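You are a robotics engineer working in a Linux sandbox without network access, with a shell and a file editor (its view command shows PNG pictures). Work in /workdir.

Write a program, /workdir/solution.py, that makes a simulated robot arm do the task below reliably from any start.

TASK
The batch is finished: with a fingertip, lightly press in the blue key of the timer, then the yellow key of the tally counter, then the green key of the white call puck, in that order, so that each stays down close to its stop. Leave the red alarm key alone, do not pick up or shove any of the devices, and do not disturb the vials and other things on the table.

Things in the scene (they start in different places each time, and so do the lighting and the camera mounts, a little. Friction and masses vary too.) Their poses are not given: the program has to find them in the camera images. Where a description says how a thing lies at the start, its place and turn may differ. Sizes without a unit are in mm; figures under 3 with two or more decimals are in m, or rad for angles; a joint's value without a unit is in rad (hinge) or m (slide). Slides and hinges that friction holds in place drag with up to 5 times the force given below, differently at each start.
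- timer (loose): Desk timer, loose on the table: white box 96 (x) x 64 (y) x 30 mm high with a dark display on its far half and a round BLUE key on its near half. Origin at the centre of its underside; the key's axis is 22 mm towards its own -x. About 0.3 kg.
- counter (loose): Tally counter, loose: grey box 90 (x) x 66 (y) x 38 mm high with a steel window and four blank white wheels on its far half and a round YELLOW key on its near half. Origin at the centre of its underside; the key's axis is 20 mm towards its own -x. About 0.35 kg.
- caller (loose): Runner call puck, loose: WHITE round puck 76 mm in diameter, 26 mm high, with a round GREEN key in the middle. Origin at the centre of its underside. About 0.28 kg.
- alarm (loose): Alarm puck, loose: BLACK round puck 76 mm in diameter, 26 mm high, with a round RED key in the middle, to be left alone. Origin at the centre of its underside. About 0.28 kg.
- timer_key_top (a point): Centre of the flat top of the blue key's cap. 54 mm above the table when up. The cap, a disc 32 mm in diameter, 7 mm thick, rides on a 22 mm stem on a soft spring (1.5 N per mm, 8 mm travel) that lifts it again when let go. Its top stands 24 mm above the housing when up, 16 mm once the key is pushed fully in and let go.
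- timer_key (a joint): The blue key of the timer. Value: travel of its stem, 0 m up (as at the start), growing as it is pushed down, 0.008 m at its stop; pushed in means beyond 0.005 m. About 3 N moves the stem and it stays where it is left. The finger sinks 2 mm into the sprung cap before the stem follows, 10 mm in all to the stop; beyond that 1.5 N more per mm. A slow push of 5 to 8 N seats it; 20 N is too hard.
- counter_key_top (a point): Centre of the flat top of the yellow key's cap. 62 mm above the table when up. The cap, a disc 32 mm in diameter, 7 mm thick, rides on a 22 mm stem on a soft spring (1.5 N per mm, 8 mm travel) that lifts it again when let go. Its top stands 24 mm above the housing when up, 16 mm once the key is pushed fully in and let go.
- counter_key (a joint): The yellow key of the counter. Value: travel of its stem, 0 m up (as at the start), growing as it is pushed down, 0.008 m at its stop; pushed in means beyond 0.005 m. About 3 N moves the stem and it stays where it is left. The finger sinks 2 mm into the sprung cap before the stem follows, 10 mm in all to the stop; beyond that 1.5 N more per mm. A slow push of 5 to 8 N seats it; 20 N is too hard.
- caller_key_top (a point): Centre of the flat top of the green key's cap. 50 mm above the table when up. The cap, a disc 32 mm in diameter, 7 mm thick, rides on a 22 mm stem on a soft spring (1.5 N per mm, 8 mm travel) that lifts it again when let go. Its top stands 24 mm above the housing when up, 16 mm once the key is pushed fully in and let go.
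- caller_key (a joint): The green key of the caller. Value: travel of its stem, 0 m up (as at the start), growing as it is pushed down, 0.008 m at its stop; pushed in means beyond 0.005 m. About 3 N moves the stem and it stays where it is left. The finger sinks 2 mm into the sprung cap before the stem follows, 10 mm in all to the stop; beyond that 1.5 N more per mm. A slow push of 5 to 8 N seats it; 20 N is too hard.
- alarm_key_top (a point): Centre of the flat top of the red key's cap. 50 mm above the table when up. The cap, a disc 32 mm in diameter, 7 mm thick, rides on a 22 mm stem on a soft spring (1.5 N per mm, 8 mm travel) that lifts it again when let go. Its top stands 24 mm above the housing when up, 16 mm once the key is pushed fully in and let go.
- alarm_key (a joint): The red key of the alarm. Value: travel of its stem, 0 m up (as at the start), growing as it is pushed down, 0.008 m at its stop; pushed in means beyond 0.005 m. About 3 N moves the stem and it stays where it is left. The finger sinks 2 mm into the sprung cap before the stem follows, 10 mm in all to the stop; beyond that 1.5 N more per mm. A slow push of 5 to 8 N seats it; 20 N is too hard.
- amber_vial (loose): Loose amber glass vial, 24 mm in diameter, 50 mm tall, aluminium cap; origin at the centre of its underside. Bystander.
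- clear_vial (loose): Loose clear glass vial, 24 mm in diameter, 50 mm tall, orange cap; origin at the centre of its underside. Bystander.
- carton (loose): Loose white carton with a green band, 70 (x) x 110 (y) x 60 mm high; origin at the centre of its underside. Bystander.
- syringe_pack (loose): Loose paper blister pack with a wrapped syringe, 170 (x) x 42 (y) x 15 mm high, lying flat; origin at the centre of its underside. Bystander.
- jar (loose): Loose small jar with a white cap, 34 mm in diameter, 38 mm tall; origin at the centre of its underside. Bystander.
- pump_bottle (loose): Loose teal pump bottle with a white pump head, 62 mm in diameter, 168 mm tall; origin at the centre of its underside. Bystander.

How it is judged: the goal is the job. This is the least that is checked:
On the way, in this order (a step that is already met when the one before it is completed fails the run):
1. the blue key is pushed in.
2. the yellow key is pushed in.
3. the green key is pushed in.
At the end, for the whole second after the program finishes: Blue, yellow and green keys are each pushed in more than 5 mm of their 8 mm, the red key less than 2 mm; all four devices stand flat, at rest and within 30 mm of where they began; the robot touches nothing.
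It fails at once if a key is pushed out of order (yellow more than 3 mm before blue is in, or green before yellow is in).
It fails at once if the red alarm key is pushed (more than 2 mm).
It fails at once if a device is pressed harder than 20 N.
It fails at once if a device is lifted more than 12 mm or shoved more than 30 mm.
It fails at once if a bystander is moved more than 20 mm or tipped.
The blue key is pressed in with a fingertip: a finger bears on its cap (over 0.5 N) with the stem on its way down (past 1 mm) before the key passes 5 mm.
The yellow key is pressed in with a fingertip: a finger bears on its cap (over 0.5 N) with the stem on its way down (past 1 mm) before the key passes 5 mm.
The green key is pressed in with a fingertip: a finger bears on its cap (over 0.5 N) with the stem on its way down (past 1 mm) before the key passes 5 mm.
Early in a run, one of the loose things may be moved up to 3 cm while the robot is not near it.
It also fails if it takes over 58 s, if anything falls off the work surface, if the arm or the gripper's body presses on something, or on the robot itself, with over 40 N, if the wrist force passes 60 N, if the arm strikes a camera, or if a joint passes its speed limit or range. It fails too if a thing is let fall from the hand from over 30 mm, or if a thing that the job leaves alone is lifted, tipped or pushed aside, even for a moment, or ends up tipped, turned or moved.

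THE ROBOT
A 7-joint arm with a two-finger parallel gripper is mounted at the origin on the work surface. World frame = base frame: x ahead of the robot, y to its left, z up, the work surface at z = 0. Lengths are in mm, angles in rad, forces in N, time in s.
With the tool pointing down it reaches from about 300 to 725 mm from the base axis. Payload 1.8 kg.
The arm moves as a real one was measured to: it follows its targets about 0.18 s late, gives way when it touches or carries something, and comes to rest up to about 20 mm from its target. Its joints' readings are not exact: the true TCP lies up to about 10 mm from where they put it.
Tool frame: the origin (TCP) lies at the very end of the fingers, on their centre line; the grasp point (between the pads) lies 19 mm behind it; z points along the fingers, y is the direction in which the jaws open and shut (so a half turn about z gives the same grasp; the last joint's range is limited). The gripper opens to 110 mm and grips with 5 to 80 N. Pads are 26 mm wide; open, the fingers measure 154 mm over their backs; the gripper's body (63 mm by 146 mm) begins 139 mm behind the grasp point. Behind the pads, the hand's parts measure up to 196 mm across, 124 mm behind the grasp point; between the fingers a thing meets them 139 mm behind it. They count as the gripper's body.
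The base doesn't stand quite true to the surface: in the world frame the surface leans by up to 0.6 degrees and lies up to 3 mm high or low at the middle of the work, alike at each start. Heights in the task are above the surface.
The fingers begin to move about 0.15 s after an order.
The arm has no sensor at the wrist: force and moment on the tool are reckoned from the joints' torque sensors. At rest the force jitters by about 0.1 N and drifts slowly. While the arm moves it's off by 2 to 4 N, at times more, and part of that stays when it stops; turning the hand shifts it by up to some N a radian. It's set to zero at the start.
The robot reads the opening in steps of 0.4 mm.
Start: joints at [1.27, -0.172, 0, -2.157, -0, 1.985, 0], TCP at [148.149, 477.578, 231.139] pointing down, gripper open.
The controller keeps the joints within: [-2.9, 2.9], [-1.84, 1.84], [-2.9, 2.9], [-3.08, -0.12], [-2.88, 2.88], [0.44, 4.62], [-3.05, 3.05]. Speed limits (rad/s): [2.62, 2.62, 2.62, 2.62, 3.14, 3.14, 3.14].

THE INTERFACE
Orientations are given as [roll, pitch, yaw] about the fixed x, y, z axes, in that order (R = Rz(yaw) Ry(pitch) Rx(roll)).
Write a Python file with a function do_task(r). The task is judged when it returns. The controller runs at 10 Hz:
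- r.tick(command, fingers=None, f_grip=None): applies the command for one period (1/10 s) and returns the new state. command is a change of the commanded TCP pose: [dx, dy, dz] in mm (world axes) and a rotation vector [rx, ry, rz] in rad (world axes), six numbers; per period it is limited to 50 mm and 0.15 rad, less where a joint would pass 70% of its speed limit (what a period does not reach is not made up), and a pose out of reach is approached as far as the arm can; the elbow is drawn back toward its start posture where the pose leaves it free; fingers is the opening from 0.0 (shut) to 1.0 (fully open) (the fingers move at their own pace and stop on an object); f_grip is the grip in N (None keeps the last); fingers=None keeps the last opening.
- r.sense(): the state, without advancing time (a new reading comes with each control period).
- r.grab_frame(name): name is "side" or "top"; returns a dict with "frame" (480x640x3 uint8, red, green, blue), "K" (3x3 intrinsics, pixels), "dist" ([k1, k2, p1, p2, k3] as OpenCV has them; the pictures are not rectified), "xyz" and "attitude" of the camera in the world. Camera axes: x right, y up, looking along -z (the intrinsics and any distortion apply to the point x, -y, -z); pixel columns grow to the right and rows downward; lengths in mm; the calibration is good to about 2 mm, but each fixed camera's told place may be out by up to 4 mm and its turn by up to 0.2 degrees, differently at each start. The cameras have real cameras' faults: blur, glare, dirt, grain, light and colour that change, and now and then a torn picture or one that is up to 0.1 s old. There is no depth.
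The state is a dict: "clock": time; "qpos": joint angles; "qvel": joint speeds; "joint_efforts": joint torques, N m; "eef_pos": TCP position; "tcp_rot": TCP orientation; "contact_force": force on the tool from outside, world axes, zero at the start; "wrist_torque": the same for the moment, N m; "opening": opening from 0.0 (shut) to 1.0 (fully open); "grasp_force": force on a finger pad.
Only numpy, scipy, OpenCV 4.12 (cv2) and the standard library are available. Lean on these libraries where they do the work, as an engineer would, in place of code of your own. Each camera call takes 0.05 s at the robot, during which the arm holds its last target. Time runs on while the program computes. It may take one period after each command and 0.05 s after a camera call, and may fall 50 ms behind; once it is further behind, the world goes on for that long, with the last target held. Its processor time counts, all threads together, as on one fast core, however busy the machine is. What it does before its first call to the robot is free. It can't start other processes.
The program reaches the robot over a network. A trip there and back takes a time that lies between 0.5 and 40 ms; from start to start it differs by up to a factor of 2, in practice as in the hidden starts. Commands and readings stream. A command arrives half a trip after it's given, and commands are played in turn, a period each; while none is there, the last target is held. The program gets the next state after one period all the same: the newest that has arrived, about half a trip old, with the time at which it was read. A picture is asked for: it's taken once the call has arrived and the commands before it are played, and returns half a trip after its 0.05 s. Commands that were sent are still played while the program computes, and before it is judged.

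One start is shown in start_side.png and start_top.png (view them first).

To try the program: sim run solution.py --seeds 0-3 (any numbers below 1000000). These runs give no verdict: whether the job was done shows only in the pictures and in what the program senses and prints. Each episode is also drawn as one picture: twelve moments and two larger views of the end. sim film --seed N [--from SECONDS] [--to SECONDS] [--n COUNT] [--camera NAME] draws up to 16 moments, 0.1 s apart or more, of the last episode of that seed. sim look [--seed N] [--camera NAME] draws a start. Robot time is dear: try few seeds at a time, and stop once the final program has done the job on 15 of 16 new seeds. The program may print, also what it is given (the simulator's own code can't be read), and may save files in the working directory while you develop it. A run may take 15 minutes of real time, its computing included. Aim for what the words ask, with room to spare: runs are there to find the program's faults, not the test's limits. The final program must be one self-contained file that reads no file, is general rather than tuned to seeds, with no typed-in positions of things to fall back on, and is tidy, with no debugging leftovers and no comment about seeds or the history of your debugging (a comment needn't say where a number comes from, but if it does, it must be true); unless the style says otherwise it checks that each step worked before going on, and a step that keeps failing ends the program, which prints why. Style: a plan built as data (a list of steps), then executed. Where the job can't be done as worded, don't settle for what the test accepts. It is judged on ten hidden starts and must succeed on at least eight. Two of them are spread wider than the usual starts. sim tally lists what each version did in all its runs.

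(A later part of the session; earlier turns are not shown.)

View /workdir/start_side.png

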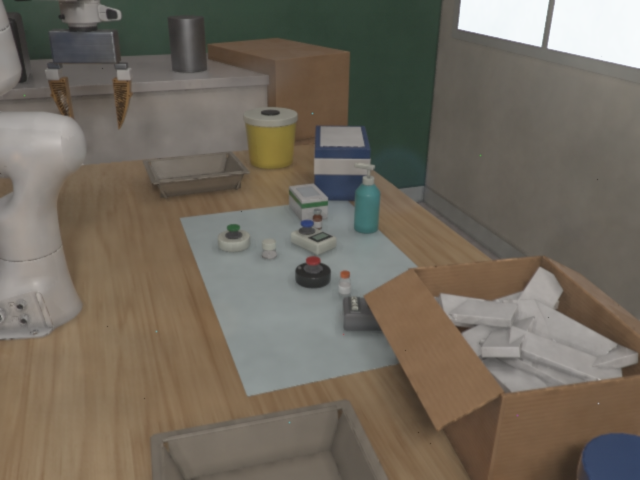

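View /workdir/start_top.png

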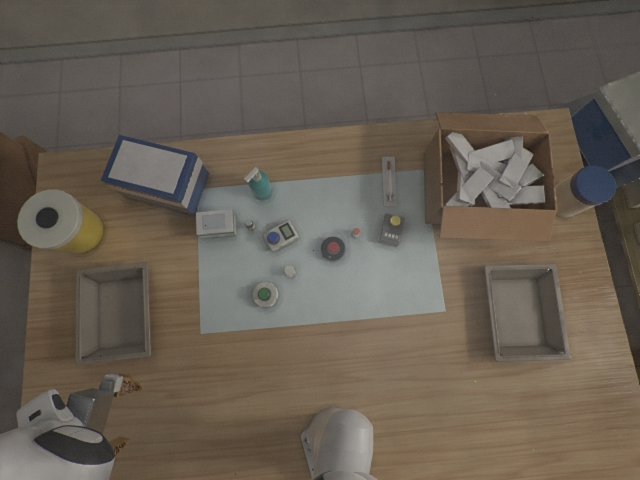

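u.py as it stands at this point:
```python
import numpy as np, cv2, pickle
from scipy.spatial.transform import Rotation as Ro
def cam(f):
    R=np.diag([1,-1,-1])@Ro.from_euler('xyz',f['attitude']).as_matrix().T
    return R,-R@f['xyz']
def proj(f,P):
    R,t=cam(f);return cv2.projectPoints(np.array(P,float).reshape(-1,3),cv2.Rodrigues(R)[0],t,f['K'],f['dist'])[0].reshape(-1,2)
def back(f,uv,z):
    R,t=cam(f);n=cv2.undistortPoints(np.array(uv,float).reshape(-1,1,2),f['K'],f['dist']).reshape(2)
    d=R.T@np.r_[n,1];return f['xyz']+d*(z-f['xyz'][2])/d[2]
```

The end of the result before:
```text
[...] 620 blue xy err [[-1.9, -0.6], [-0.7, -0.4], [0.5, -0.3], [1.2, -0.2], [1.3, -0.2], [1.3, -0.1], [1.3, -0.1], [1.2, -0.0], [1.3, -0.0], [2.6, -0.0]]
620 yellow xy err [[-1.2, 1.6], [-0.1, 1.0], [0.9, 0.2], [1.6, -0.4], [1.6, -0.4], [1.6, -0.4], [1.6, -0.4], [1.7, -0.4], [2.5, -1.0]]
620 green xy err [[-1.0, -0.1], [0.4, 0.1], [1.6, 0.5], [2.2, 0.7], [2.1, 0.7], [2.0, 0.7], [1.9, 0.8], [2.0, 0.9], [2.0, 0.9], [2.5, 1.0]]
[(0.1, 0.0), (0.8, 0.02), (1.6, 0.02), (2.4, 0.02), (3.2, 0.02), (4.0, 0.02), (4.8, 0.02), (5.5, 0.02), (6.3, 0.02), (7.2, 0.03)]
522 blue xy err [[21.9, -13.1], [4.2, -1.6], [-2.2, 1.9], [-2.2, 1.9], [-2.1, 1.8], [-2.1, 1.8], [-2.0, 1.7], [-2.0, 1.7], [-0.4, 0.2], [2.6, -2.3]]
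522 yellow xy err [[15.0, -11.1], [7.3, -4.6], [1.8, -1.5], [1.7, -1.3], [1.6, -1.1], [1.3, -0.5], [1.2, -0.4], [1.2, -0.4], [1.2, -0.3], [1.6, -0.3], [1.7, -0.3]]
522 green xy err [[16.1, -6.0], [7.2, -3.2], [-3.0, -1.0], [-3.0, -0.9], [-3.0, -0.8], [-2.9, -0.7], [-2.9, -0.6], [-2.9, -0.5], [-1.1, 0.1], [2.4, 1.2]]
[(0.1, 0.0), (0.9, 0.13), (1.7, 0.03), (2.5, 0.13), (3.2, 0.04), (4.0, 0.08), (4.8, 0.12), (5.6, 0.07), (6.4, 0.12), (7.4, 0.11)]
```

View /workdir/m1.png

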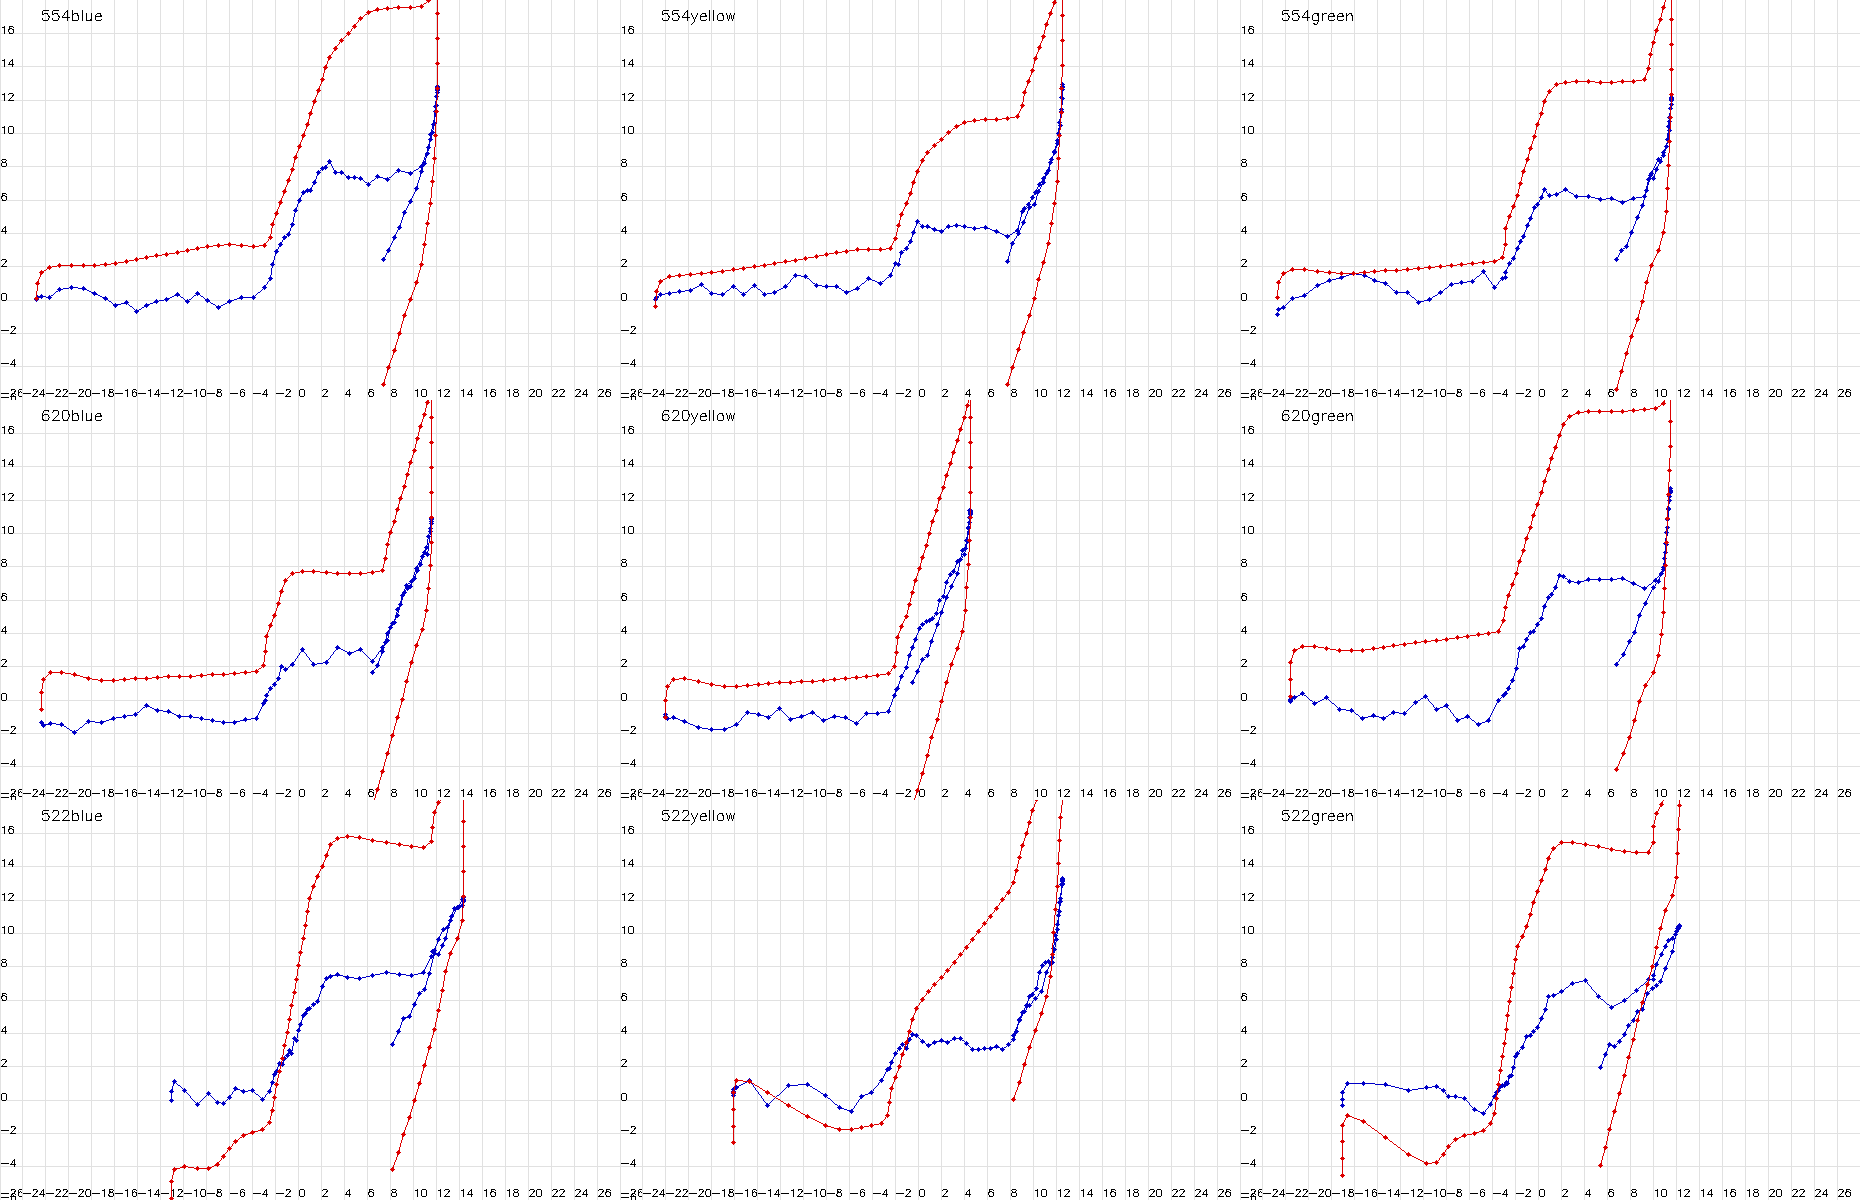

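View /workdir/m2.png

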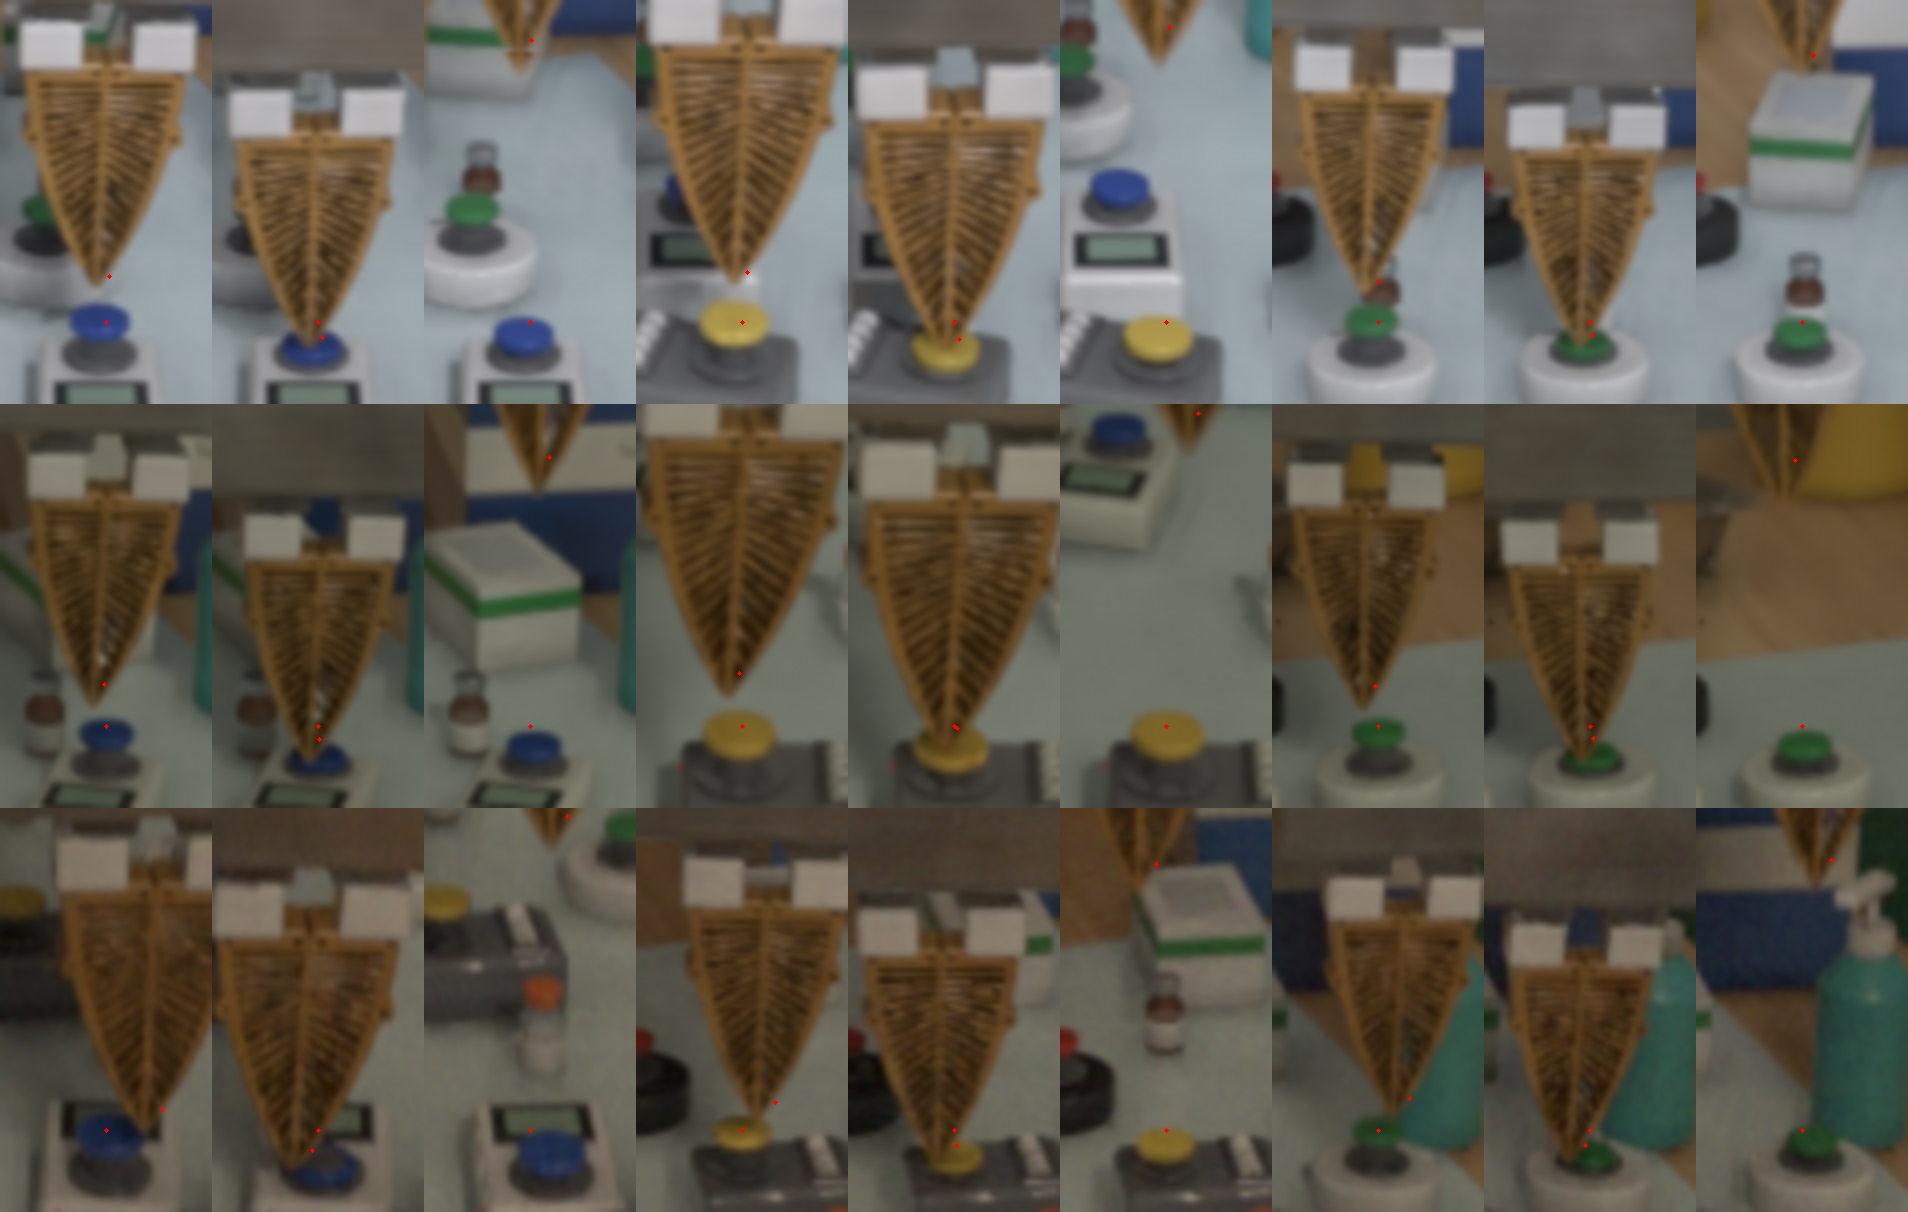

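```bash
cd /workdir; python3 -c "
from u import *
np.set_printoptions(suppress=True,linewidth=200)
log,fr,K=pickle.load(open('d/ex2_522.pkl','rb'))
k=K['blue']
for t,c,s in log[85:200]: print(t,round(s['clock'],2),(c-k).round(1),(s['eef_pos']-k).round(1),s['contact_force'].round(1),s['qpos'].round(3),s['tcp_rot'].round(3))
log,fr,K=pickle.load(open('d/ex2_554.pkl','rb'))
k=K['blue']
for t,c,s in log[90:185]: print(t,round(s['clock'],2),(c-k).round(1),(s['eef_pos']-k).round(1),s['contact_force'].round(1))
"
```

```text
move 10.03 [  0.   -0.  156.2] [-40.5  92.4 160.3] [-0.3 -0.  -0.3] [ 0.32  -0.118 -0.636 -2.116 -0.078  1.99  -1.523] [-3.112  0.001  1.244]
move 10.13 [  0.   -0.  148.5] [-44.8  84.6 160.2] [ 0.2 -0.8  0.4] [ 0.297 -0.124 -0.632 -2.122 -0.078  1.992 -1.541] [-3.113 -0.002  1.244]
move 10.23 [  0.   -0.  136.9] [-45.4  83.8 158.5] [0.7 0.4 1. ] [ 0.279 -0.125 -0.615 -2.129 -0.078  1.999 -1.545] [-3.115 -0.001  1.247]
move 10.33 [  0.   -0.  122.6] [-44.7  86.7 154. ] [0.1 0.4 1.7] [ 0.262 -0.125 -0.593 -2.144 -0.078  2.017 -1.545] [-3.119  0.     1.253]
move 10.43 [  0.   -0.  106.7] [-44.4  89.2 145.8] [-0.2  0.6  1.8] [ 0.245 -0.122 -0.572 -2.166 -0.078  2.044 -1.545] [-3.124  0.003  1.258]
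move 10.53 [ 0.  -0.  90.3] [-44.9  89.7 133.6] [0.5 1.5 1.1] [ 0.226 -0.113 -0.555 -2.192 -0.076  2.079 -1.547] [-3.127  0.006  1.259]
move 10.63 [ 0.  -0.  74.4] [-45.4  89.6 118.4] [ 1.1 -0.1  0.1] [ 0.206 -0.097 -0.539 -2.218 -0.067  2.12  -1.555] [-3.128  0.007  1.26 ]
move 10.73 [ 0.  -0.  60.1] [-46.   89.2 101.5] [0.5 0.4 0.5] [ 0.187 -0.074 -0.524 -2.243 -0.054  2.164 -1.566] [-3.127  0.007  1.26 ]
move 10.83 [ 0.  -0.  48.5] [-46.5  88.9  84.5] [1.3 0.  0.4] [ 0.167 -0.049 -0.508 -2.264 -0.04   2.206 -1.577] [-3.126  0.008  1.26 ]
move 10.93 [ 0.  -0.  40.8] [-46.9  88.8  68.8] [ 1.4  1.6 -0.6] [ 0.148 -0.022 -0.492 -2.281 -0.026  2.244 -1.587] [-3.124  0.009  1.261]
move 11.03 [ 0. -0. 38.] [-47.3  88.8  55.5] [1.4 0.2 0.7] [ 0.131  0.001 -0.475 -2.293 -0.014  2.274 -1.595] [-3.121  0.011  1.261]
move 11.13 [ 0. -0. 38.] [-47.7  88.6  45.7] [ 0.2  1.  -0.1] [ 0.113  0.02  -0.458 -2.3   -0.006  2.295 -1.601] [-3.118  0.013  1.261]
move 11.23 [ 0. -0. 38.] [-47.9  88.2  40.2] [0.4 0.9 0.4] [ 0.097  0.032 -0.441 -2.302 -0.002  2.305 -1.603] [-3.116  0.015  1.261]
move 11.33 [ 0. -0. 38.] [-47.9  88.   38.6] [0.6 1.1 0.6] [ 0.081  0.036 -0.426 -2.302 -0.002  2.308 -1.604] [-3.115  0.015  1.261]
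move 11.43 [ 0. -0. 38.] [-47.8  87.9  38.6] [0.3 1.5 1.2] [ 0.066  0.036 -0.411 -2.302 -0.002  2.309 -1.604] [-3.115  0.015  1.26 ]
move 11.53 [ 0. -0. 38.] [-47.8  87.8  38.5] [0.3 1.5 0.8] [ 0.051  0.036 -0.397 -2.302 -0.002  2.309 -1.604] [-3.115  0.014  1.26 ]
blueaim 11.63 [ 11.9 -21.9  35.4] [-47.8  87.8  38.4] [0.4 1.5 0.8] [ 0.037  0.036 -0.383 -2.302 -0.002  2.309 -1.604] [-3.115  0.014  1.26 ]
blueaim 11.73 [ 23.9 -43.9  32.8] [-47.2  86.8  38.5] [0.9 3.  0.3] [ 0.022  0.037 -0.371 -2.301  0.002  2.311 -1.61 ] [-3.117  0.011  1.261]
blueaim 11.83 [ 35.7 -65.6  30.2] [-43.2  78.5  39.5] [ 0.1  3.  -0.2] [ 0.001  0.049 -0.366 -2.284  0.018  2.311 -1.64 ] [-3.123  0.003  1.263]
blueaim 11.93 [ 46.5 -85.2  27.3] [-34.2  59.9  40.7] [0.5 2.2 0.5] [-0.031  0.082 -0.365 -2.243  0.041  2.311 -1.685] [-3.134 -0.002  1.262]
blueaim 12.03 [  55.  -100.2   24.1] [-22.4  35.4  40.3] [0.6 1.  0.6] [-0.07   0.131 -0.362 -2.186  0.065  2.311 -1.733] [ 3.137 -0.001  1.26 ]
blueaim 12.13 [  60.6 -109.    21.1] [-10.1  11.3  37.2] [0.4 1.  1.3] [-0.108  0.188 -0.355 -2.122  0.086  2.311 -1.773] [3.128 0.003 1.258]
blueaim 12.23 [  63.2 -111.9   18.8] [ 0.4 -8.  31.7] [0.7 0.5 0. ] [-0.143  0.244 -0.343 -2.063  0.101  2.309 -1.8  ] [3.125 0.009 1.256]
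blueaim 12.33 [  63.1 -109.9   17.8] [  8.2 -20.2  24.9] [1.3 0.2 1.6] [-0.17   0.291 -0.329 -2.016  0.109  2.304 -1.814] [3.128 0.014 1.256]
blueaim 12.43 [  61.  -104.8   18.6] [ 13.5 -25.7  18.7] [ 1.  -0.3 -0.3] [-0.188  0.322 -0.314 -1.986  0.111  2.302 -1.817] [3.132 0.017 1.257]
blueaim 12.53 [ 57.6 -98.4  20.9] [ 16.6 -25.   14.5] [ 1.5 -0.  -0.5] [-0.199  0.337 -0.301 -1.974  0.111  2.302 -1.817] [3.136 0.017 1.261]
blueaim 12.63 [ 57.6 -98.4  20.9] [ 18.3 -20.4  13.3] [0.6 0.8 0.9] [-0.204  0.338 -0.289 -1.973  0.111  2.301 -1.817] [3.138 0.013 1.267]
blueaim 12.73 [ 57.6 -98.4  20.9] [ 20.4 -15.8  13.3] [1.3 0.  0.2] [-0.207  0.337 -0.278 -1.973  0.111  2.301 -1.817] [3.138 0.009 1.274]
blue 13.11 [ 55.2 -96.5  19.9] [ 21.9 -13.1  14. ] [ 0.6  0.4 -0. ] [-0.225  0.334 -0.257 -1.973  0.111  2.3   -1.817] [3.136 0.002 1.275]
blue 13.21 [ 52.6 -94.9  18.9] [ 21.8 -13.4  14.1] [0.6 0.9 0.5] [-0.227  0.334 -0.256 -1.973  0.111  2.3   -1.817] [3.136 0.001 1.275]
blue 13.31 [ 49.9 -93.3  17.9] [ 21.9 -12.5  13.8] [1.4 1.  1.1] [-0.232  0.333 -0.25  -1.974  0.111  2.3   -1.817] [ 3.136 -0.001  1.276]
blue 13.41 [ 47.3 -91.8  16.9] [ 20.5 -10.9  12.9] [1.2 0.8 0.6] [-0.239  0.331 -0.241 -1.978  0.108  2.3   -1.817] [ 3.139 -0.002  1.278]
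blue 13.51 [ 44.9 -90.5  15.9] [17.6 -8.9 11.8] [ 1.3  0.1 -0.3] [-0.246  0.326 -0.233 -1.986  0.104  2.3   -1.817] [-3.14  -0.004  1.281]
blue 13.61 [ 42.7 -89.4  14.9] [14.1 -6.9 10.8] [2.2 0.6 0.4] [-0.253  0.32  -0.225 -1.996  0.1    2.3   -1.817] [-3.136 -0.005  1.282]
blue 13.71 [ 41.1 -88.6  13.9] [10.4 -5.  10.1] [ 1.7  1.2 -0.1] [-0.26   0.313 -0.217 -2.007  0.096  2.3   -1.815] [-3.131 -0.007  1.283]
blue 13.81 [ 39.8 -88.   12.9] [ 7.1 -3.2  9.5] [ 2.3  0.1 -0.2] [-0.267  0.307 -0.209 -2.017  0.092  2.3   -1.813] [-3.128 -0.008  1.283]
blue 13.91 [ 39.  -87.6  11.9] [ 4.2 -1.6  9. ] [2.2 0.7 0.1] [-0.274  0.301 -0.202 -2.025  0.089  2.3   -1.811] [-3.124 -0.01   1.283]
blue 14.01 [ 38.5 -87.4  10.9] [ 1.8 -0.3  8.5] [2.4 0.8 0.7] [-0.281  0.297 -0.195 -2.032  0.086  2.3   -1.809] [-3.122 -0.011  1.283]
blue 14.11 [ 38.2 -87.4   9.9] [-0.   0.7  7.8] [1.8 0.1 0.5] [-0.287  0.294 -0.188 -2.037  0.083  2.3   -1.807] [-3.119 -0.012  1.283]
blue 14.21 [ 38.2 -87.5   8.9] [-1.4  1.5  7. ] [2.  0.7 0.5] [-0.294  0.293 -0.181 -2.04   0.081  2.3   -1.806] [-3.117 -0.013  1.283]
blue 14.31 [ 38.4 -87.7   7.9] [-2.2  1.9  6.2] [1.7 1.1 0. ] [-0.3    0.293 -0.175 -2.042  0.079  2.301 -1.805] [-3.115 -0.013  1.283]
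blue 14.41 [ 38.7 -87.9   6.9] [-2.3  1.9  5.6] [1.8 1.1 0.5] [-0.306  0.293 -0.168 -2.044  0.077  2.303 -1.804] [-3.116 -0.013  1.283]
blue 14.51 [ 38.9 -88.1   5.9] [-2.3  1.9  5.3] [1.7 1.2 1.1] [-0.312  0.293 -0.162 -2.044  0.075  2.304 -1.803] [-3.116 -0.014  1.283]
blue 14.61 [ 39.2 -88.4   4.9] [-2.2  1.9  5.1] [1.7 1.1 1.5] [-0.318  0.293 -0.157 -2.044  0.073  2.305 -1.802] [-3.116 -0.014  1.283]
blue 14.71 [ 39.5 -88.6   3.9] [-2.2  1.9  4.9] [1.6 1.3 1.7] [-0.323  0.293 -0.151 -2.045  0.072  2.306 -1.801] [-3.117 -0.014  1.283]
blue 14.81 [ 39.7 -88.8   2.9] [-2.2  1.9  4.6] [1.5 1.  2.2] [-0.329  0.293 -0.146 -2.045  0.07   2.306 -1.8  ] [-3.117 -0.015  1.283]
blue 14.91 [ 40.  -89.    1.9] [-2.2  1.9  4.4] [1.3 1.  2.1] [-0.334  0.293 -0.14  -2.045  0.068  2.307 -1.799] [-3.117 -0.015  1.283]
blue 15.01 [ 40.3 -89.3   0.9] [-2.2  1.9  4.2] [1.3 0.8 2.5] [-0.339  0.293 -0.135 -2.046  0.067  2.308 -1.798] [-3.117 -0.015  1.283]
blue 15.11 [ 40.6 -89.5  -0.1] [-2.2  1.9  4. ] [1.3 0.4 2.7] [-0.343  0.293 -0.131 -2.046  0.066  2.309 -1.797] [-3.118 -0.015  1.283]
blue 15.21 [ 40.8 -89.7  -1.1] [-2.2  1.9  3.8] [1.4 0.6 3. ] [-0.348  0.293 -0.126 -2.047  0.064  2.31  -1.796] [-3.118 -0.016  1.283]
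blue 15.31 [ 41.1 -89.9  -2.1] [-2.2  1.9  3.6] [1.4 0.7 2.8] [-0.352  0.293 -0.122 -2.047  0.063  2.311 -1.796] [-3.118 -0.016  1.283]
blue 15.41 [ 41.3 -90.2  -3.1] [-2.2  1.9  3.4] [0.9 0.8 3.7] [-0.357  0.293 -0.117 -2.048  0.062  2.312 -1.795] [-3.119 -0.016  1.283]
blue 15.51 [ 41.6 -90.4  -4.1] [-2.2  1.9  3.2] [1.  0.7 3.6] [-0.361  0.293 -0.113 -2.048  0.06   2.313 -1.794] [-3.119 -0.016  1.283]
blue 15.61 [ 41.9 -90.6  -5.1] [-2.2  1.9  3. ] [0.9 0.9 4.2] [-0.365  0.293 -0.109 -2.049  0.059  2.314 -1.793] [-3.119 -0.016  1.283]
blue 15.71 [ 42.1 -90.8  -6.1] [-2.2  1.9  2.8] [0.7 0.8 4.6] [-0.368  0.293 -0.106 -2.049  0.058  2.315 -1.793] [-3.12  -0.017  1.283]
blue 15.81 [ 42.4 -91.1  -7.1] [-2.2  1.8  2.6] [0.5 0.9 5.1] [-0.372  0.293 -0.102 -2.05   0.057  2.315 -1.792] [-3.12  -0.017  1.283]
blue 15.91 [ 42.7 -91.3  -8.1] [-2.2  1.8  2.4] [0.6 1.  5.2] [-0.375  0.293 -0.098 -2.05   0.056  2.316 -1.791] [-3.12  -0.017  1.283]
blue 16.01 [ 42.9 -91.5  -9.1] [-2.2  1.8  2.2] [0.5 1.  5.4] [-0.379  0.293 -0.095 -2.051  0.055  2.317 -1.791] [-3.121 -0.017  1.283]
blue 16.11 [ 43.2 -91.7 -10.1] [-2.2  1.8  2. ] [0.2 1.2 5.5] [-0.382  0.293 -0.092 -2.051  0.054  2.318 -1.79 ] [-3.121 -0.017  1.283]
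blue 16.21 [ 43.4 -91.9 -11.1] [-2.2  1.8  1.7] [-0.7  1.2  5.7] [-0.385  0.293 -0.089 -2.051  0.053  2.319 -1.79 ] [-3.121 -0.017  1.283]
blue 16.31 [ 43.7 -92.2 -12.1] [-2.1  1.8  1.3] [-0.9  0.8  5.9] [-0.388  0.294 -0.086 -2.051  0.052  2.32  -1.789] [-3.121 -0.017  1.283]
blue 16.41 [ 44.  -92.4 -13.1] [-2.1  1.8  0.9] [-1.1  0.9  6.8] [-0.391  0.294 -0.083 -2.051  0.051  2.32  -1.789] [-3.121 -0.018  1.283]
blue 16.51 [ 44.2 -92.6 -14.1] [-2.1  1.8  0.6] [-1.1  1.3  7.3] [-0.393  0.295 -0.08  -2.051  0.05   2.321 -1.788] [-3.121 -0.018  1.283]
blue 16.61 [ 44.5 -92.8 -15.1] [-2.1  1.8  0.2] [-0.8  1.7  7.4] [-0.396  0.296 -0.078 -2.051  0.05   2.321 -1.788] [-3.121 -0.018  1.283]
blue 16.71 [ 44.7 -93.  -16.1] [-2.1  1.8 -0.4] [-0.7  1.5  7.6] [-0.398  0.297 -0.075 -2.051  0.049  2.322 -1.787] [-3.12  -0.018  1.283]
blue 16.81 [ 45.  -93.2 -17.1] [-2.1  1.8 -1.2] [-0.8  1.4  7.3] [-0.401  0.298 -0.073 -2.051  0.048  2.324 -1.787] [-3.12  -0.018  1.283]
blue 16.91 [ 45.2 -93.5 -18.1] [-2.1  1.8 -2.3] [-1.6  1.   7.3] [-0.403  0.3   -0.07  -2.051  0.048  2.326 -1.786] [-3.12  -0.018  1.283]
blue 17.01 [ 45.5 -93.7 -19.1] [-2.1  1.8 -3.5] [-1.9  1.5  7.5] [-0.405  0.303 -0.068 -2.051  0.047  2.327 -1.786] [-3.119 -0.018  1.283]
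blue 17.11 [ 45.7 -93.9 -20.1] [-2.1  1.8 -4.6] [-1.9  2.1  7.7] [-0.407  0.305 -0.066 -2.051  0.046  2.329 -1.785] [-3.119 -0.018  1.283]
blue 17.21 [ 46.  -94.1 -21.1] [-2.1  1.8 -5.8] [-1.8  1.4  7.5] [-0.409  0.307 -0.064 -2.051  0.046  2.331 -1.785] [-3.119 -0.018  1.283]
blue 17.31 [ 46.2 -94.3 -22.1] [-2.1  1.8 -6.8] [-1.8  1.9  7.5] [-0.411  0.309 -0.062 -2.051  0.045  2.333 -1.785] [-3.118 -0.019  1.283]
blue 17.41 [ 46.5 -94.5 -23.1] [-2.   1.8 -7.9] [-1.1  2.2  7.7] [-0.413  0.311 -0.06  -2.051  0.045  2.335 -1.784] [-3.118 -0.019  1.283]
blue 17.51 [ 46.7 -94.7 -24.1] [-2.1  1.8 -8.6] [-0.6  2.5  8.6] [-0.415  0.312 -0.058 -2.051  0.044  2.336 -1.784] [-3.118 -0.019  1.283]
blue 17.61 [ 47.  -94.9 -25.1] [-2.   1.7 -8.7] [-0.8  2.8  8.9] [-0.417  0.313 -0.056 -2.051  0.044  2.336 -1.784] [-3.118 -0.019  1.283]
blue 17.71 [ 47.2 -95.1 -26.1] [-2.   1.7 -8.8] [-0.9  3.   9. ] [-0.418  0.313 -0.054 -2.051  0.043  2.336 -1.783] [-3.118 -0.019  1.283]
blue 17.81 [ 47.5 -95.4 -27.1] [-2.   1.7 -9.2] [-0.7  3.1  9.6] [-0.42   0.314 -0.053 -2.051  0.043  2.337 -1.783] [-3.118 -0.019  1.283]
blue 17.91 [ 47.7 -95.6 -28.1] [-2.   1.7 -9.7] [-1.1  3.2 10.2] [-0.421  0.314 -0.051 -2.051  0.042  2.338 -1.783] [-3.117 -0.019  1.282]
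blue 18.01 [ 48.  -95.8 -29.1] [ -2.    1.7 -10. ] [-1.2  3.  10.4] [-0.423  0.315 -0.05  -2.051  0.042  2.338 -1.782] [-3.117 -0.019  1.282]
blue 18.11 [ 48.2 -96.  -30.1] [ -2.    1.7 -10.3] [-1.1  3.2 11. ] [-0.424  0.316 -0.048 -2.051  0.041  2.339 -1.782] [-3.117 -0.019  1.282]
blue 18.21 [ 48.4 -96.2 -31.1] [ -2.    1.7 -10.6] [-1.4  2.7 11.5] [-0.426  0.316 -0.047 -2.051  0.041  2.339 -1.782] [-3.117 -0.019  1.282]
blue 18.31 [ 48.4 -96.2 -31.1] [ -2.    1.7 -11. ] [-1.3  2.7 11.5] [-0.427  0.317 -0.046 -2.051  0.04   2.34  -1.781] [-3.117 -0.02   1.282]
blue 18.41 [ 48.4 -96.2 -31.1] [ -2.    1.7 -11.3] [-1.1  2.4 12. ] [-0.428  0.317 -0.044 -2.051  0.04   2.34  -1.781] [-3.117 -0.019  1.282]
blue 18.51 [ 48.4 -96.2 -31.1] [ -2.    1.7 -11.3] [-1.1  2.5 12. ] [-0.429  0.317 -0.043 -2.051  0.039  2.34  -1.781] [-3.117 -0.02   1.282]
blue 18.61 [ 48.4 -96.2 -31.1] [ -2.    1.7 -11.3] [-1.3  2.5 11.9] [-0.431  0.317 -0.042 -2.051  0.039  2.34  -1.78 ] [-3.117 -0.02   1.282]
blue 18.8 [ 48.4 -96.2 -29.6] [ -2.    1.7 -11.3] [-1.3  2.5 11.9] [-0.432  0.317 -0.04  -2.051  0.038  2.34  -1.78 ] [-3.117 -0.019  1.282]
blue 18.9 [ 48.4 -96.2 -28.1] [ -2.    1.7 -11.4] [-1.5  2.4 12. ] [-0.433  0.317 -0.04  -2.051  0.038  2.34  -1.78 ] [-3.117 -0.019  1.282]
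blue 19.0 [ 48.4 -96.2 -26.6] [ -2.    1.7 -11.4] [-1.3  2.5 12.1] [-0.434  0.317 -0.039 -2.051  0.037  2.34  -1.779] [-3.117 -0.019  1.282]
blue 19.1 [ 48.4 -96.2 -25.1] [ -2.    1.7 -11.4] [-1.2  2.4 12.2] [-0.434  0.317 -0.038 -2.051  0.037  2.34  -1.779] [-3.117 -0.019  1.282]
blue 19.2 [ 48.4 -96.2 -23.6] [ -2.    1.6 -11.3] [-1.5  2.5 11.9] [-0.435  0.317 -0.037 -2.051  0.036  2.34  -1.779] [-3.117 -0.019  1.282]
blue 19.3 [ 48.4 -96.2 -22.1] [ -2.    1.6 -11.3] [-1.8  2.7 11.7] [-0.436  0.317 -0.036 -2.051  0.036  2.34  -1.778] [-3.117 -0.019  1.282]
blue 19.4 [ 48.4 -96.2 -20.6] [ -1.5   1.2 -10.9] [-1.7  2.5 11.6] [-0.437  0.317 -0.036 -2.05   0.035  2.34  -1.778] [-3.118 -0.019  1.283]
blue 19.5 [ 48.4 -96.2 -19.1] [ -0.8   0.6 -10.3] [-1.4  2.8 10.8] [-0.438  0.317 -0.035 -2.049  0.034  2.34  -1.778] [-3.119 -0.018  1.283]
blue 19.6 [ 48.4 -96.2 -17.6] [-0.4  0.2 -9.8] [-1.4  3.4  9.7] [-0.438  0.317 -0.034 -2.047  0.034  2.34  -1.778] [-3.12  -0.018  1.283]
blue 19.7 [ 48.4 -96.2 -16.1] [-0.  -0.1 -9.5] [-1.4  3.   9.3] [-0.439  0.317 -0.034 -2.047  0.033  2.34  -1.778] [-3.121 -0.017  1.283]
blue 19.8 [ 48.4 -96.2 -14.6] [ 0.3 -0.4 -9.2] [-1.8  3.3  8.7] [-0.44   0.317 -0.033 -2.046  0.033  2.34  -1.778] [-3.122 -0.017  1.283]
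blue 19.9 [ 48.4 -96.2 -13.1] [ 0.7 -0.7 -8.8] [-1.9  3.7  8.8] [-0.441  0.317 -0.032 -2.045  0.032  2.34  -1.777] [-3.123 -0.017  1.283]
blue 20.0 [ 48.4 -96.2 -11.6] [ 1.2 -1.1 -8.4] [-1.8  3.5  7.6] [-0.441  0.317 -0.032 -2.044  0.032  2.34  -1.777] [-3.124 -0.016  1.283]
blue 20.1 [ 48.4 -96.2 -10.1] [ 1.6 -1.5 -8. ] [-1.6  3.2  6.6] [-0.442  0.317 -0.031 -2.043  0.031  2.34  -1.777] [-3.125 -0.016  1.283]
blue 20.2 [ 48.4 -96.2  -8.6] [ 2.  -1.8 -7.6] [-1.6  2.9  6.4] [-0.443  0.317 -0.031 -2.042  0.031  2.34  -1.777] [-3.126 -0.016  1.283]
blue 20.3 [ 48.4 -96.2  -7.1] [ 2.3 -2.1 -7.1] [-1.2  2.5  5.7] [-0.443  0.317 -0.03  -2.042  0.03   2.34  -1.777] [-3.127 -0.015  1.284]
blue 20.4 [ 48.4 -96.2  -5.6] [ 2.6 -2.3 -6.6] [-0.8  2.9  5. ] [-0.444  0.316 -0.03  -2.041  0.03   2.34  -1.777] [-3.127 -0.015  1.284]
blue 20.5 [ 48.4 -96.2  -4.1] [ 2.9 -2.6 -6.2] [-0.5  3.   4.9] [-0.444  0.316 -0.029 -2.041  0.029  2.34  -1.777] [-3.128 -0.015  1.284]
blue 20.6 [ 48.4 -96.2  -2.6] [ 3.2 -2.8 -5.7] [-0.3  2.5  4.1] [-0.445  0.315 -0.029 -2.04   0.029  2.34  -1.776] [-3.129 -0.014  1.284]
blue 20.7 [ 48.4 -96.2  -1.1] [ 3.6 -3.1 -5.2] [-0.5  2.6  3.3] [-0.445  0.315 -0.028 -2.04   0.029  2.34  -1.776] [-3.13  -0.014  1.284]
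move 20.8 [ 48.4 -96.2   4.4] [ 3.9 -3.3 -4.7] [-0.6  2.   3. ] [-0.446  0.314 -0.028 -2.039  0.028  2.34  -1.776] [-3.131 -0.014  1.284]
move 20.9 [ 48.4 -96.2  19.1] [ 4.4 -3.7 -4. ] [-0.9  2.   2.1] [-0.446  0.314 -0.028 -2.039  0.028  2.34  -1.776] [-3.132 -0.013  1.284]
move 21.0 [ 48.4 -96.2  40.4] [ 6.1 -4.8 -1.5] [-0.8  1.9 -1. ] [-0.447  0.311 -0.027 -2.036  0.027  2.34  -1.776] [-3.137 -0.012  1.284]
move 21.1 [ 48.4 -96.2  65.7] [ 8.6 -6.2  5.6] [-0.8  1.6 -1.1] [-0.447  0.304 -0.027 -2.027  0.026  2.328 -1.776] [-3.141 -0.011  1.284]
move 21.2 [ 48.4 -96.2  92.3] [10.  -6.7 20.7] [ 1.5  0.3 -1.9] [-0.447  0.286 -0.027 -2.009  0.026  2.29  -1.775] [-3.14  -0.012  1.285]
move 21.3 [ 48.4 -96.2 117.5] [11.4 -7.1 44. ] [ 1.1  0.  -1.3] [-0.448  0.257 -0.027 -1.984  0.025  2.235 -1.774] [-3.139 -0.014  1.285]
move 21.4 [ 48.4 -96.2 138.8] [12.3 -7.1 72.7] [ 1.7  0.5 -0.8] [-0.448  0.222 -0.027 -1.955  0.024  2.172 -1.773] [-3.14  -0.014  1.285]
move 21.5 [ 48.4 -96.2 153.5] [ 12.3  -6.9 102.3] [ 0.6  0.8 -0.7] [-0.448  0.186 -0.027 -1.924  0.023  2.11  -1.773] [ 3.14  -0.015  1.286]
move 21.6 [ 48.4 -96.2 159. ] [ 11.8  -6.4 128.5] [1.7 0.7 0.3] [-0.449  0.157 -0.027 -1.896  0.023  2.056 -1.772] [ 3.135 -0.015  1.286]
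move 21.88 [ 48.9 -94.1 159. ] [ 11.1  -6.2 159.5] [1.  0.5 0.6] [-0.45   0.124 -0.026 -1.86   0.022  1.996 -1.77 ] [ 3.127 -0.014  1.286]
move 21.98 [ 50.1 -88.2 159. ] [ 10.7  -5.9 159. ] [1.2 0.9 0.1] [-0.45   0.124 -0.026 -1.86   0.021  1.995 -1.77 ] [ 3.129 -0.014  1.286]
move 10.35 [-0.  -0.  90.3] [ -6.8   3.3 130.9] [-0.  -0.1  0.6]
move 10.45 [-0.  -0.  74.4] [ -6.3   2.9 114.2] [ 0.3 -0.4  0.2]
move 10.55 [-0.   0.  60.1] [-6.5  2.3 96.4] [ 0.1 -1.1  0.6]
move 10.65 [-0.   0.  48.5] [-6.9  1.7 79.2] [1.  0.2 0.5]
move 10.75 [-0.   0.  40.8] [-7.3  1.4 63.8] [ 0.4 -1.6 -0.4]
move 10.85 [-0.  0. 38.] [-7.7  1.3 51. ] [-0.5 -1.6 -0.4]
move 10.95 [-0.  0. 38.] [-8.1  1.2 41.9] [ 0.8 -1.3 -1.2]
move 11.05 [-0.  0. 38.] [-8.2  1.  37.2] [ 0.4 -1.1 -0.5]
move 11.15 [-0.  0. 38.] [-8.1  1.3 36. ] [ 0.4 -0.6  0.6]
move 11.25 [-0.  0. 38.] [-7.7  1.5 35.8] [ 0.1 -0.8  0.7]
move 11.35 [-0.  0. 38.] [-7.6  1.7 35.5] [ 0.3 -1.1  1. ]
blueaim 11.45 [ 1.9 -0.4 36.1] [-7.5  2.1 35.2] [-0.3 -1.4  0.9]
blueaim 11.55 [ 3.8 -0.9 34.3] [-7.3  2.5 35. ] [-0.2 -1.4  0.8]
blueaim 11.65 [ 5.6 -1.6 32.6] [-6.8  2.8 34.8] [-0.2 -1.3  0.4]
blueaim 11.75 [ 7.3 -2.3 30.9] [-6.1  2.9 34.6] [ 0.4 -1.3  0.8]
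blueaim 11.85 [ 8.8 -3.  29.2] [-5.5  2.7 33.8] [ 0.7 -1.   0.9]
blueaim 11.95 [10.2 -3.7 27.8] [-4.9  2.4 32.1] [ 0.5 -0.9  1.3]
blueaim 12.05 [11.4 -4.2 26.8] [-4.5  1.9 29.9] [ 1.  -1.1  0.5]
blueaim 12.15 [12.6 -4.7 26.3] [-3.9  1.4 27.9] [ 0.4 -0.2 -0. ]
blueaim 12.25 [13.5 -5.1 26.3] [-2.9  1.  26.4] [ 0.4 -0.4 -0.1]
blueaim 12.35 [14.3 -5.3 26.7] [-1.7  0.6 25.6] [ 0.9 -0.9  0. ]
blueaim 12.45 [14.3 -5.3 26.7] [-0.3  0.4 25.4] [ 0.3 -0.7  0.1]
blueaim 12.55 [14.3 -5.3 26.7] [ 1.   0.3 25.6] [ 0.2 -1.1 -0.2]
blue 12.9 [14.1 -5.4 25.7] [ 2.   0.7 25.8] [-0.4 -1.3  0. ]
blue 13.0 [13.9 -5.4 24.7] [ 2.   0.8 25.7] [-0.3 -1.4  0.1]
blue 13.1 [13.6 -5.5 23.7] [ 1.9  1.1 25.4] [-0.1 -1.4  0.2]
blue 13.2 [13.4 -5.7 22.7] [ 1.7  1.3 24.7] [-0.7 -1.3  0.1]
blue 13.3 [13.2 -5.8 21.7] [ 1.6  1.4 23.8] [-0.5 -1.1  0.6]
blue 13.4 [13.  -6.  20.7] [ 1.8  1.4 22.8] [-0.5 -1.7  0.8]
blue 13.5 [12.8 -6.2 19.7] [ 1.9  1.4 21.7] [-0.7 -1.3  0.7]
blue 13.6 [12.6 -6.3 18.7] [ 2.   1.3 20.8] [-0.5 -1.   0.4]
blue 13.7 [12.3 -6.5 17.7] [ 2.1  1.1 19.8] [ 0.4 -0.8  0.1]
blue 13.8 [12.1 -6.6 16.7] [ 2.2  0.9 18.9] [ 0.7 -0.7 -0.3]
blue 13.9 [11.8 -6.7 15.7] [ 2.3  0.6 18. ] [ 1.  -0.7 -0.2]
blue 14.0 [11.5 -6.8 14.7] [ 2.4  0.4 17.1] [ 0.5 -0.7 -0.7]
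blue 14.1 [11.2 -6.8 13.7] [ 2.5  0.2 16.3] [ 0.7 -0.5 -0.3]
blue 14.2 [10.9 -6.9 12.7] [ 2.6 -0.  15.4] [ 0.9 -0.4 -0.1]
blue 14.3 [10.6 -6.9 11.7] [ 2.7 -0.2 14.5] [0.8 0.1 0. ]
blue 14.4 [10.3 -6.8 10.7] [ 2.8 -0.3 13.6] [ 0.7 -0.2  0.3]
blue 14.5 [ 9.9 -6.8  9.7] [ 2.9 -0.4 12.7] [ 0.7 -0.5 -0.1]
blue 14.6 [ 9.6 -6.8  8.7] [ 3.  -0.5 11.8] [0.8 0.4 0.4]
blue 14.7 [ 9.2 -6.7  7.7] [ 3.1 -0.5 10.9] [ 0.9 -0.3 -0.1]
blue 14.8 [ 8.9 -6.6  6.7] [ 3.2 -0.6 10. ] [ 0.2 -0.1 -0.5]
blue 14.9 [ 8.5 -6.6  5.7] [ 3.2 -0.6  9. ] [ 0.5 -0.2 -0.1]
blue 15.0 [ 8.1 -6.5  4.7] [ 3.  -0.6  8. ] [0.2 0.3 0.2]
blue 15.1 [ 7.7 -6.4  3.7] [ 2.7 -0.6  6.9] [-0.4  0.6  0.2]
blue 15.2 [ 7.4 -6.3  2.7] [ 2.4 -0.6  6. ] [-0.6  0.   0.7]
blue 15.3 [ 7.1 -6.3  1.7] [ 2.4 -0.5  5.5] [-0.2  0.2  1.3]
blue 15.4 [ 6.8 -6.2  0.7] [ 2.4 -0.5  5.2] [0.  0.1 2.1]
blue 15.5 [ 6.5 -6.1 -0.3] [ 2.4 -0.5  4.9] [-0.2  0.5  2.9]
blue 15.6 [ 6.2 -6.1 -1.3] [ 2.4 -0.5  4.6] [-0.5  0.5  3.3]
blue 15.7 [ 5.9 -6.  -2.3] [ 2.4 -0.5  4.2] [-0.3  0.1  3.8]
blue 15.8 [ 5.6 -5.9 -3.3] [ 2.4 -0.5  3.9] [-0.6  0.4  4. ]
blue 15.9 [ 5.4 -5.9 -4.3] [ 2.4 -0.5  3.6] [-0.7  0.9  4.5]
blue 16.0 [ 5.1 -5.8 -5.3] [ 2.4 -0.5  3.2] [-0.9  0.6  5.4]
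blue 16.1 [ 4.8 -5.8 -6.3] [ 2.4 -0.5  2.9] [-0.9  0.7  6. ]
blue 16.2 [ 4.5 -5.7 -7.3] [ 2.4 -0.5  2.6] [-0.6  0.6  6.4]
blue 16.3 [ 4.2 -5.7 -8.3] [ 2.4 -0.5  2.2] [-0.3  0.2  6.6]
blue 16.4 [ 3.9 -5.6 -9.3] [ 2.4 -0.5  1.9] [-0.3  0.2  6.6]
blue 16.5 [  3.6  -5.5 -10.3] [ 2.4 -0.4  1.6] [0.1 0.3 7.1]
blue 16.6 [  3.3  -5.5 -11.3] [ 2.4 -0.4  1.3] [-0.5  0.4  7.6]
blue 16.7 [  3.1  -5.4 -12.3] [ 2.4 -0.4  1. ] [-0.3  0.2  7.9]
blue 16.8 [  2.8  -5.4 -13.3] [ 2.4 -0.4  0.6] [-0.5 -0.2  8. ]
blue 16.9 [  2.5  -5.3 -14.3] [ 2.4 -0.4  0.3] [-0.6 -0.5  8.3]
blue 17.0 [  2.2  -5.3 -15.3] [ 2.3 -0.4 -0.2] [-0.3 -0.7  7.7]
blue 17.1 [  1.9  -5.2 -16.3] [ 2.3 -0.4 -0.8] [-0.2 -0.4  7.6]
blue 17.2 [  1.6  -5.2 -17.3] [ 2.3 -0.4 -1.3] [-0.3 -0.4  7.4]
blue 17.3 [  1.4  -5.1 -18.3] [ 2.3 -0.3 -1.9] [-0.1 -0.5  7.3]
blue 17.4 [  1.1  -5.1 -19.3] [ 2.3 -0.3 -2.4] [-0.3 -0.4  7.3]
blue 17.5 [  0.8  -5.1 -20.3] [ 2.3 -0.3 -3.1] [ 0.5 -0.7  6.9]
blue 17.6 [  0.5  -5.  -21.3] [ 2.2 -0.3 -3.9] [ 0.5 -0.8  7.4]
blue 17.7 [  0.3  -5.  -22.3] [ 2.2 -0.3 -4.8] [ 0.7 -0.7  7.2]
blue 17.8 [  0.   -5.  -23.3] [ 2.2 -0.3 -5.7] [ 0.1 -0.6  7.8]
blue 17.9 [ -0.3  -4.9 -24.3] [ 2.2 -0.3 -6.7] [ 0.2 -0.4  7.6]
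blue 18.0 [ -0.5  -4.9 -25.3] [ 2.2 -0.2 -7.7] [ 0.7 -0.5  8. ]
blue 18.1 [ -0.8  -4.9 -26.3] [ 2.2 -0.2 -8.3] [ 0.4 -0.5  9.2]
blue 18.2 [ -1.1  -4.8 -27.3] [ 2.2 -0.2 -8.5] [ 0.4 -0.3  9.9]
blue 18.3 [ -1.3  -4.8 -28.3] [ 2.2 -0.2 -8.8] [ 0.4  0.  10.5]
blue 18.4 [ -1.6  -4.8 -29.3] [ 2.2 -0.2 -9. ] [ 0.1  0.2 11.6]
blue 18.5 [ -1.6  -4.8 -29.3] [ 2.2 -0.2 -9. ] [-0.3  0.4 12.2]
blue 18.6 [ -1.6  -4.8 -29.3] [ 2.2 -0.2 -9.1] [-0.3  0.3 12.5]
blue 18.7 [ -1.6  -4.8 -29.3] [ 2.2 -0.2 -9.1] [-0.3  0.1 12.6]
blue 18.8 [ -1.6  -4.8 -29.3] [ 2.2 -0.2 -9.1] [-0.3  0.3 12.7]
blue 18.98 [ -1.6  -4.8 -27.8] [ 2.2 -0.2 -9.1] [-0.5  0.5 12.7]
blue 19.08 [ -1.6  -4.8 -26.3] [ 2.2 -0.2 -9.1] [-0.4  0.4 12.8]
blue 19.18 [ -1.6  -4.8 -24.8] [ 2.2 -0.2 -9.1] [-0.4  0.5 12.7]
blue 19.28 [ -1.6  -4.8 -23.3] [ 2.2 -0.2 -9.1] [-0.5  0.6 12.7]
blue 19.38 [ -1.6  -4.8 -21.8] [ 2.2 -0.2 -9.1] [-0.1  0.4 12.6]
blue 19.48 [ -1.6  -4.8 -20.3] [ 2.3 -0.2 -9. ] [-0.4  0.7 11.7]
blue 19.58 [ -1.6  -4.8 -18.8] [ 2.3 -0.2 -8.9] [-0.8  0.7 11.3]
blue 19.68 [ -1.6  -4.8 -17.3] [ 2.4 -0.2 -8.8] [-1.   0.6 10.6]
blue 19.78 [ -1.6  -4.8 -15.8] [ 2.4 -0.3 -8.7] [-1.1  0.6 10. ]
blue 19.88 [ -1.6  -4.8 -14.3] [ 2.5 -0.3 -8.5] [-1.6  0.6  9.6]
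blue 19.98 [ -1.6  -4.8 -12.8] [ 2.7 -0.3 -8.2] [-2.1  1.   8.8]
blue 20.08 [ -1.6  -4.8 -11.3] [ 2.8 -0.3 -8. ] [-2.7  0.7  8.2]
```

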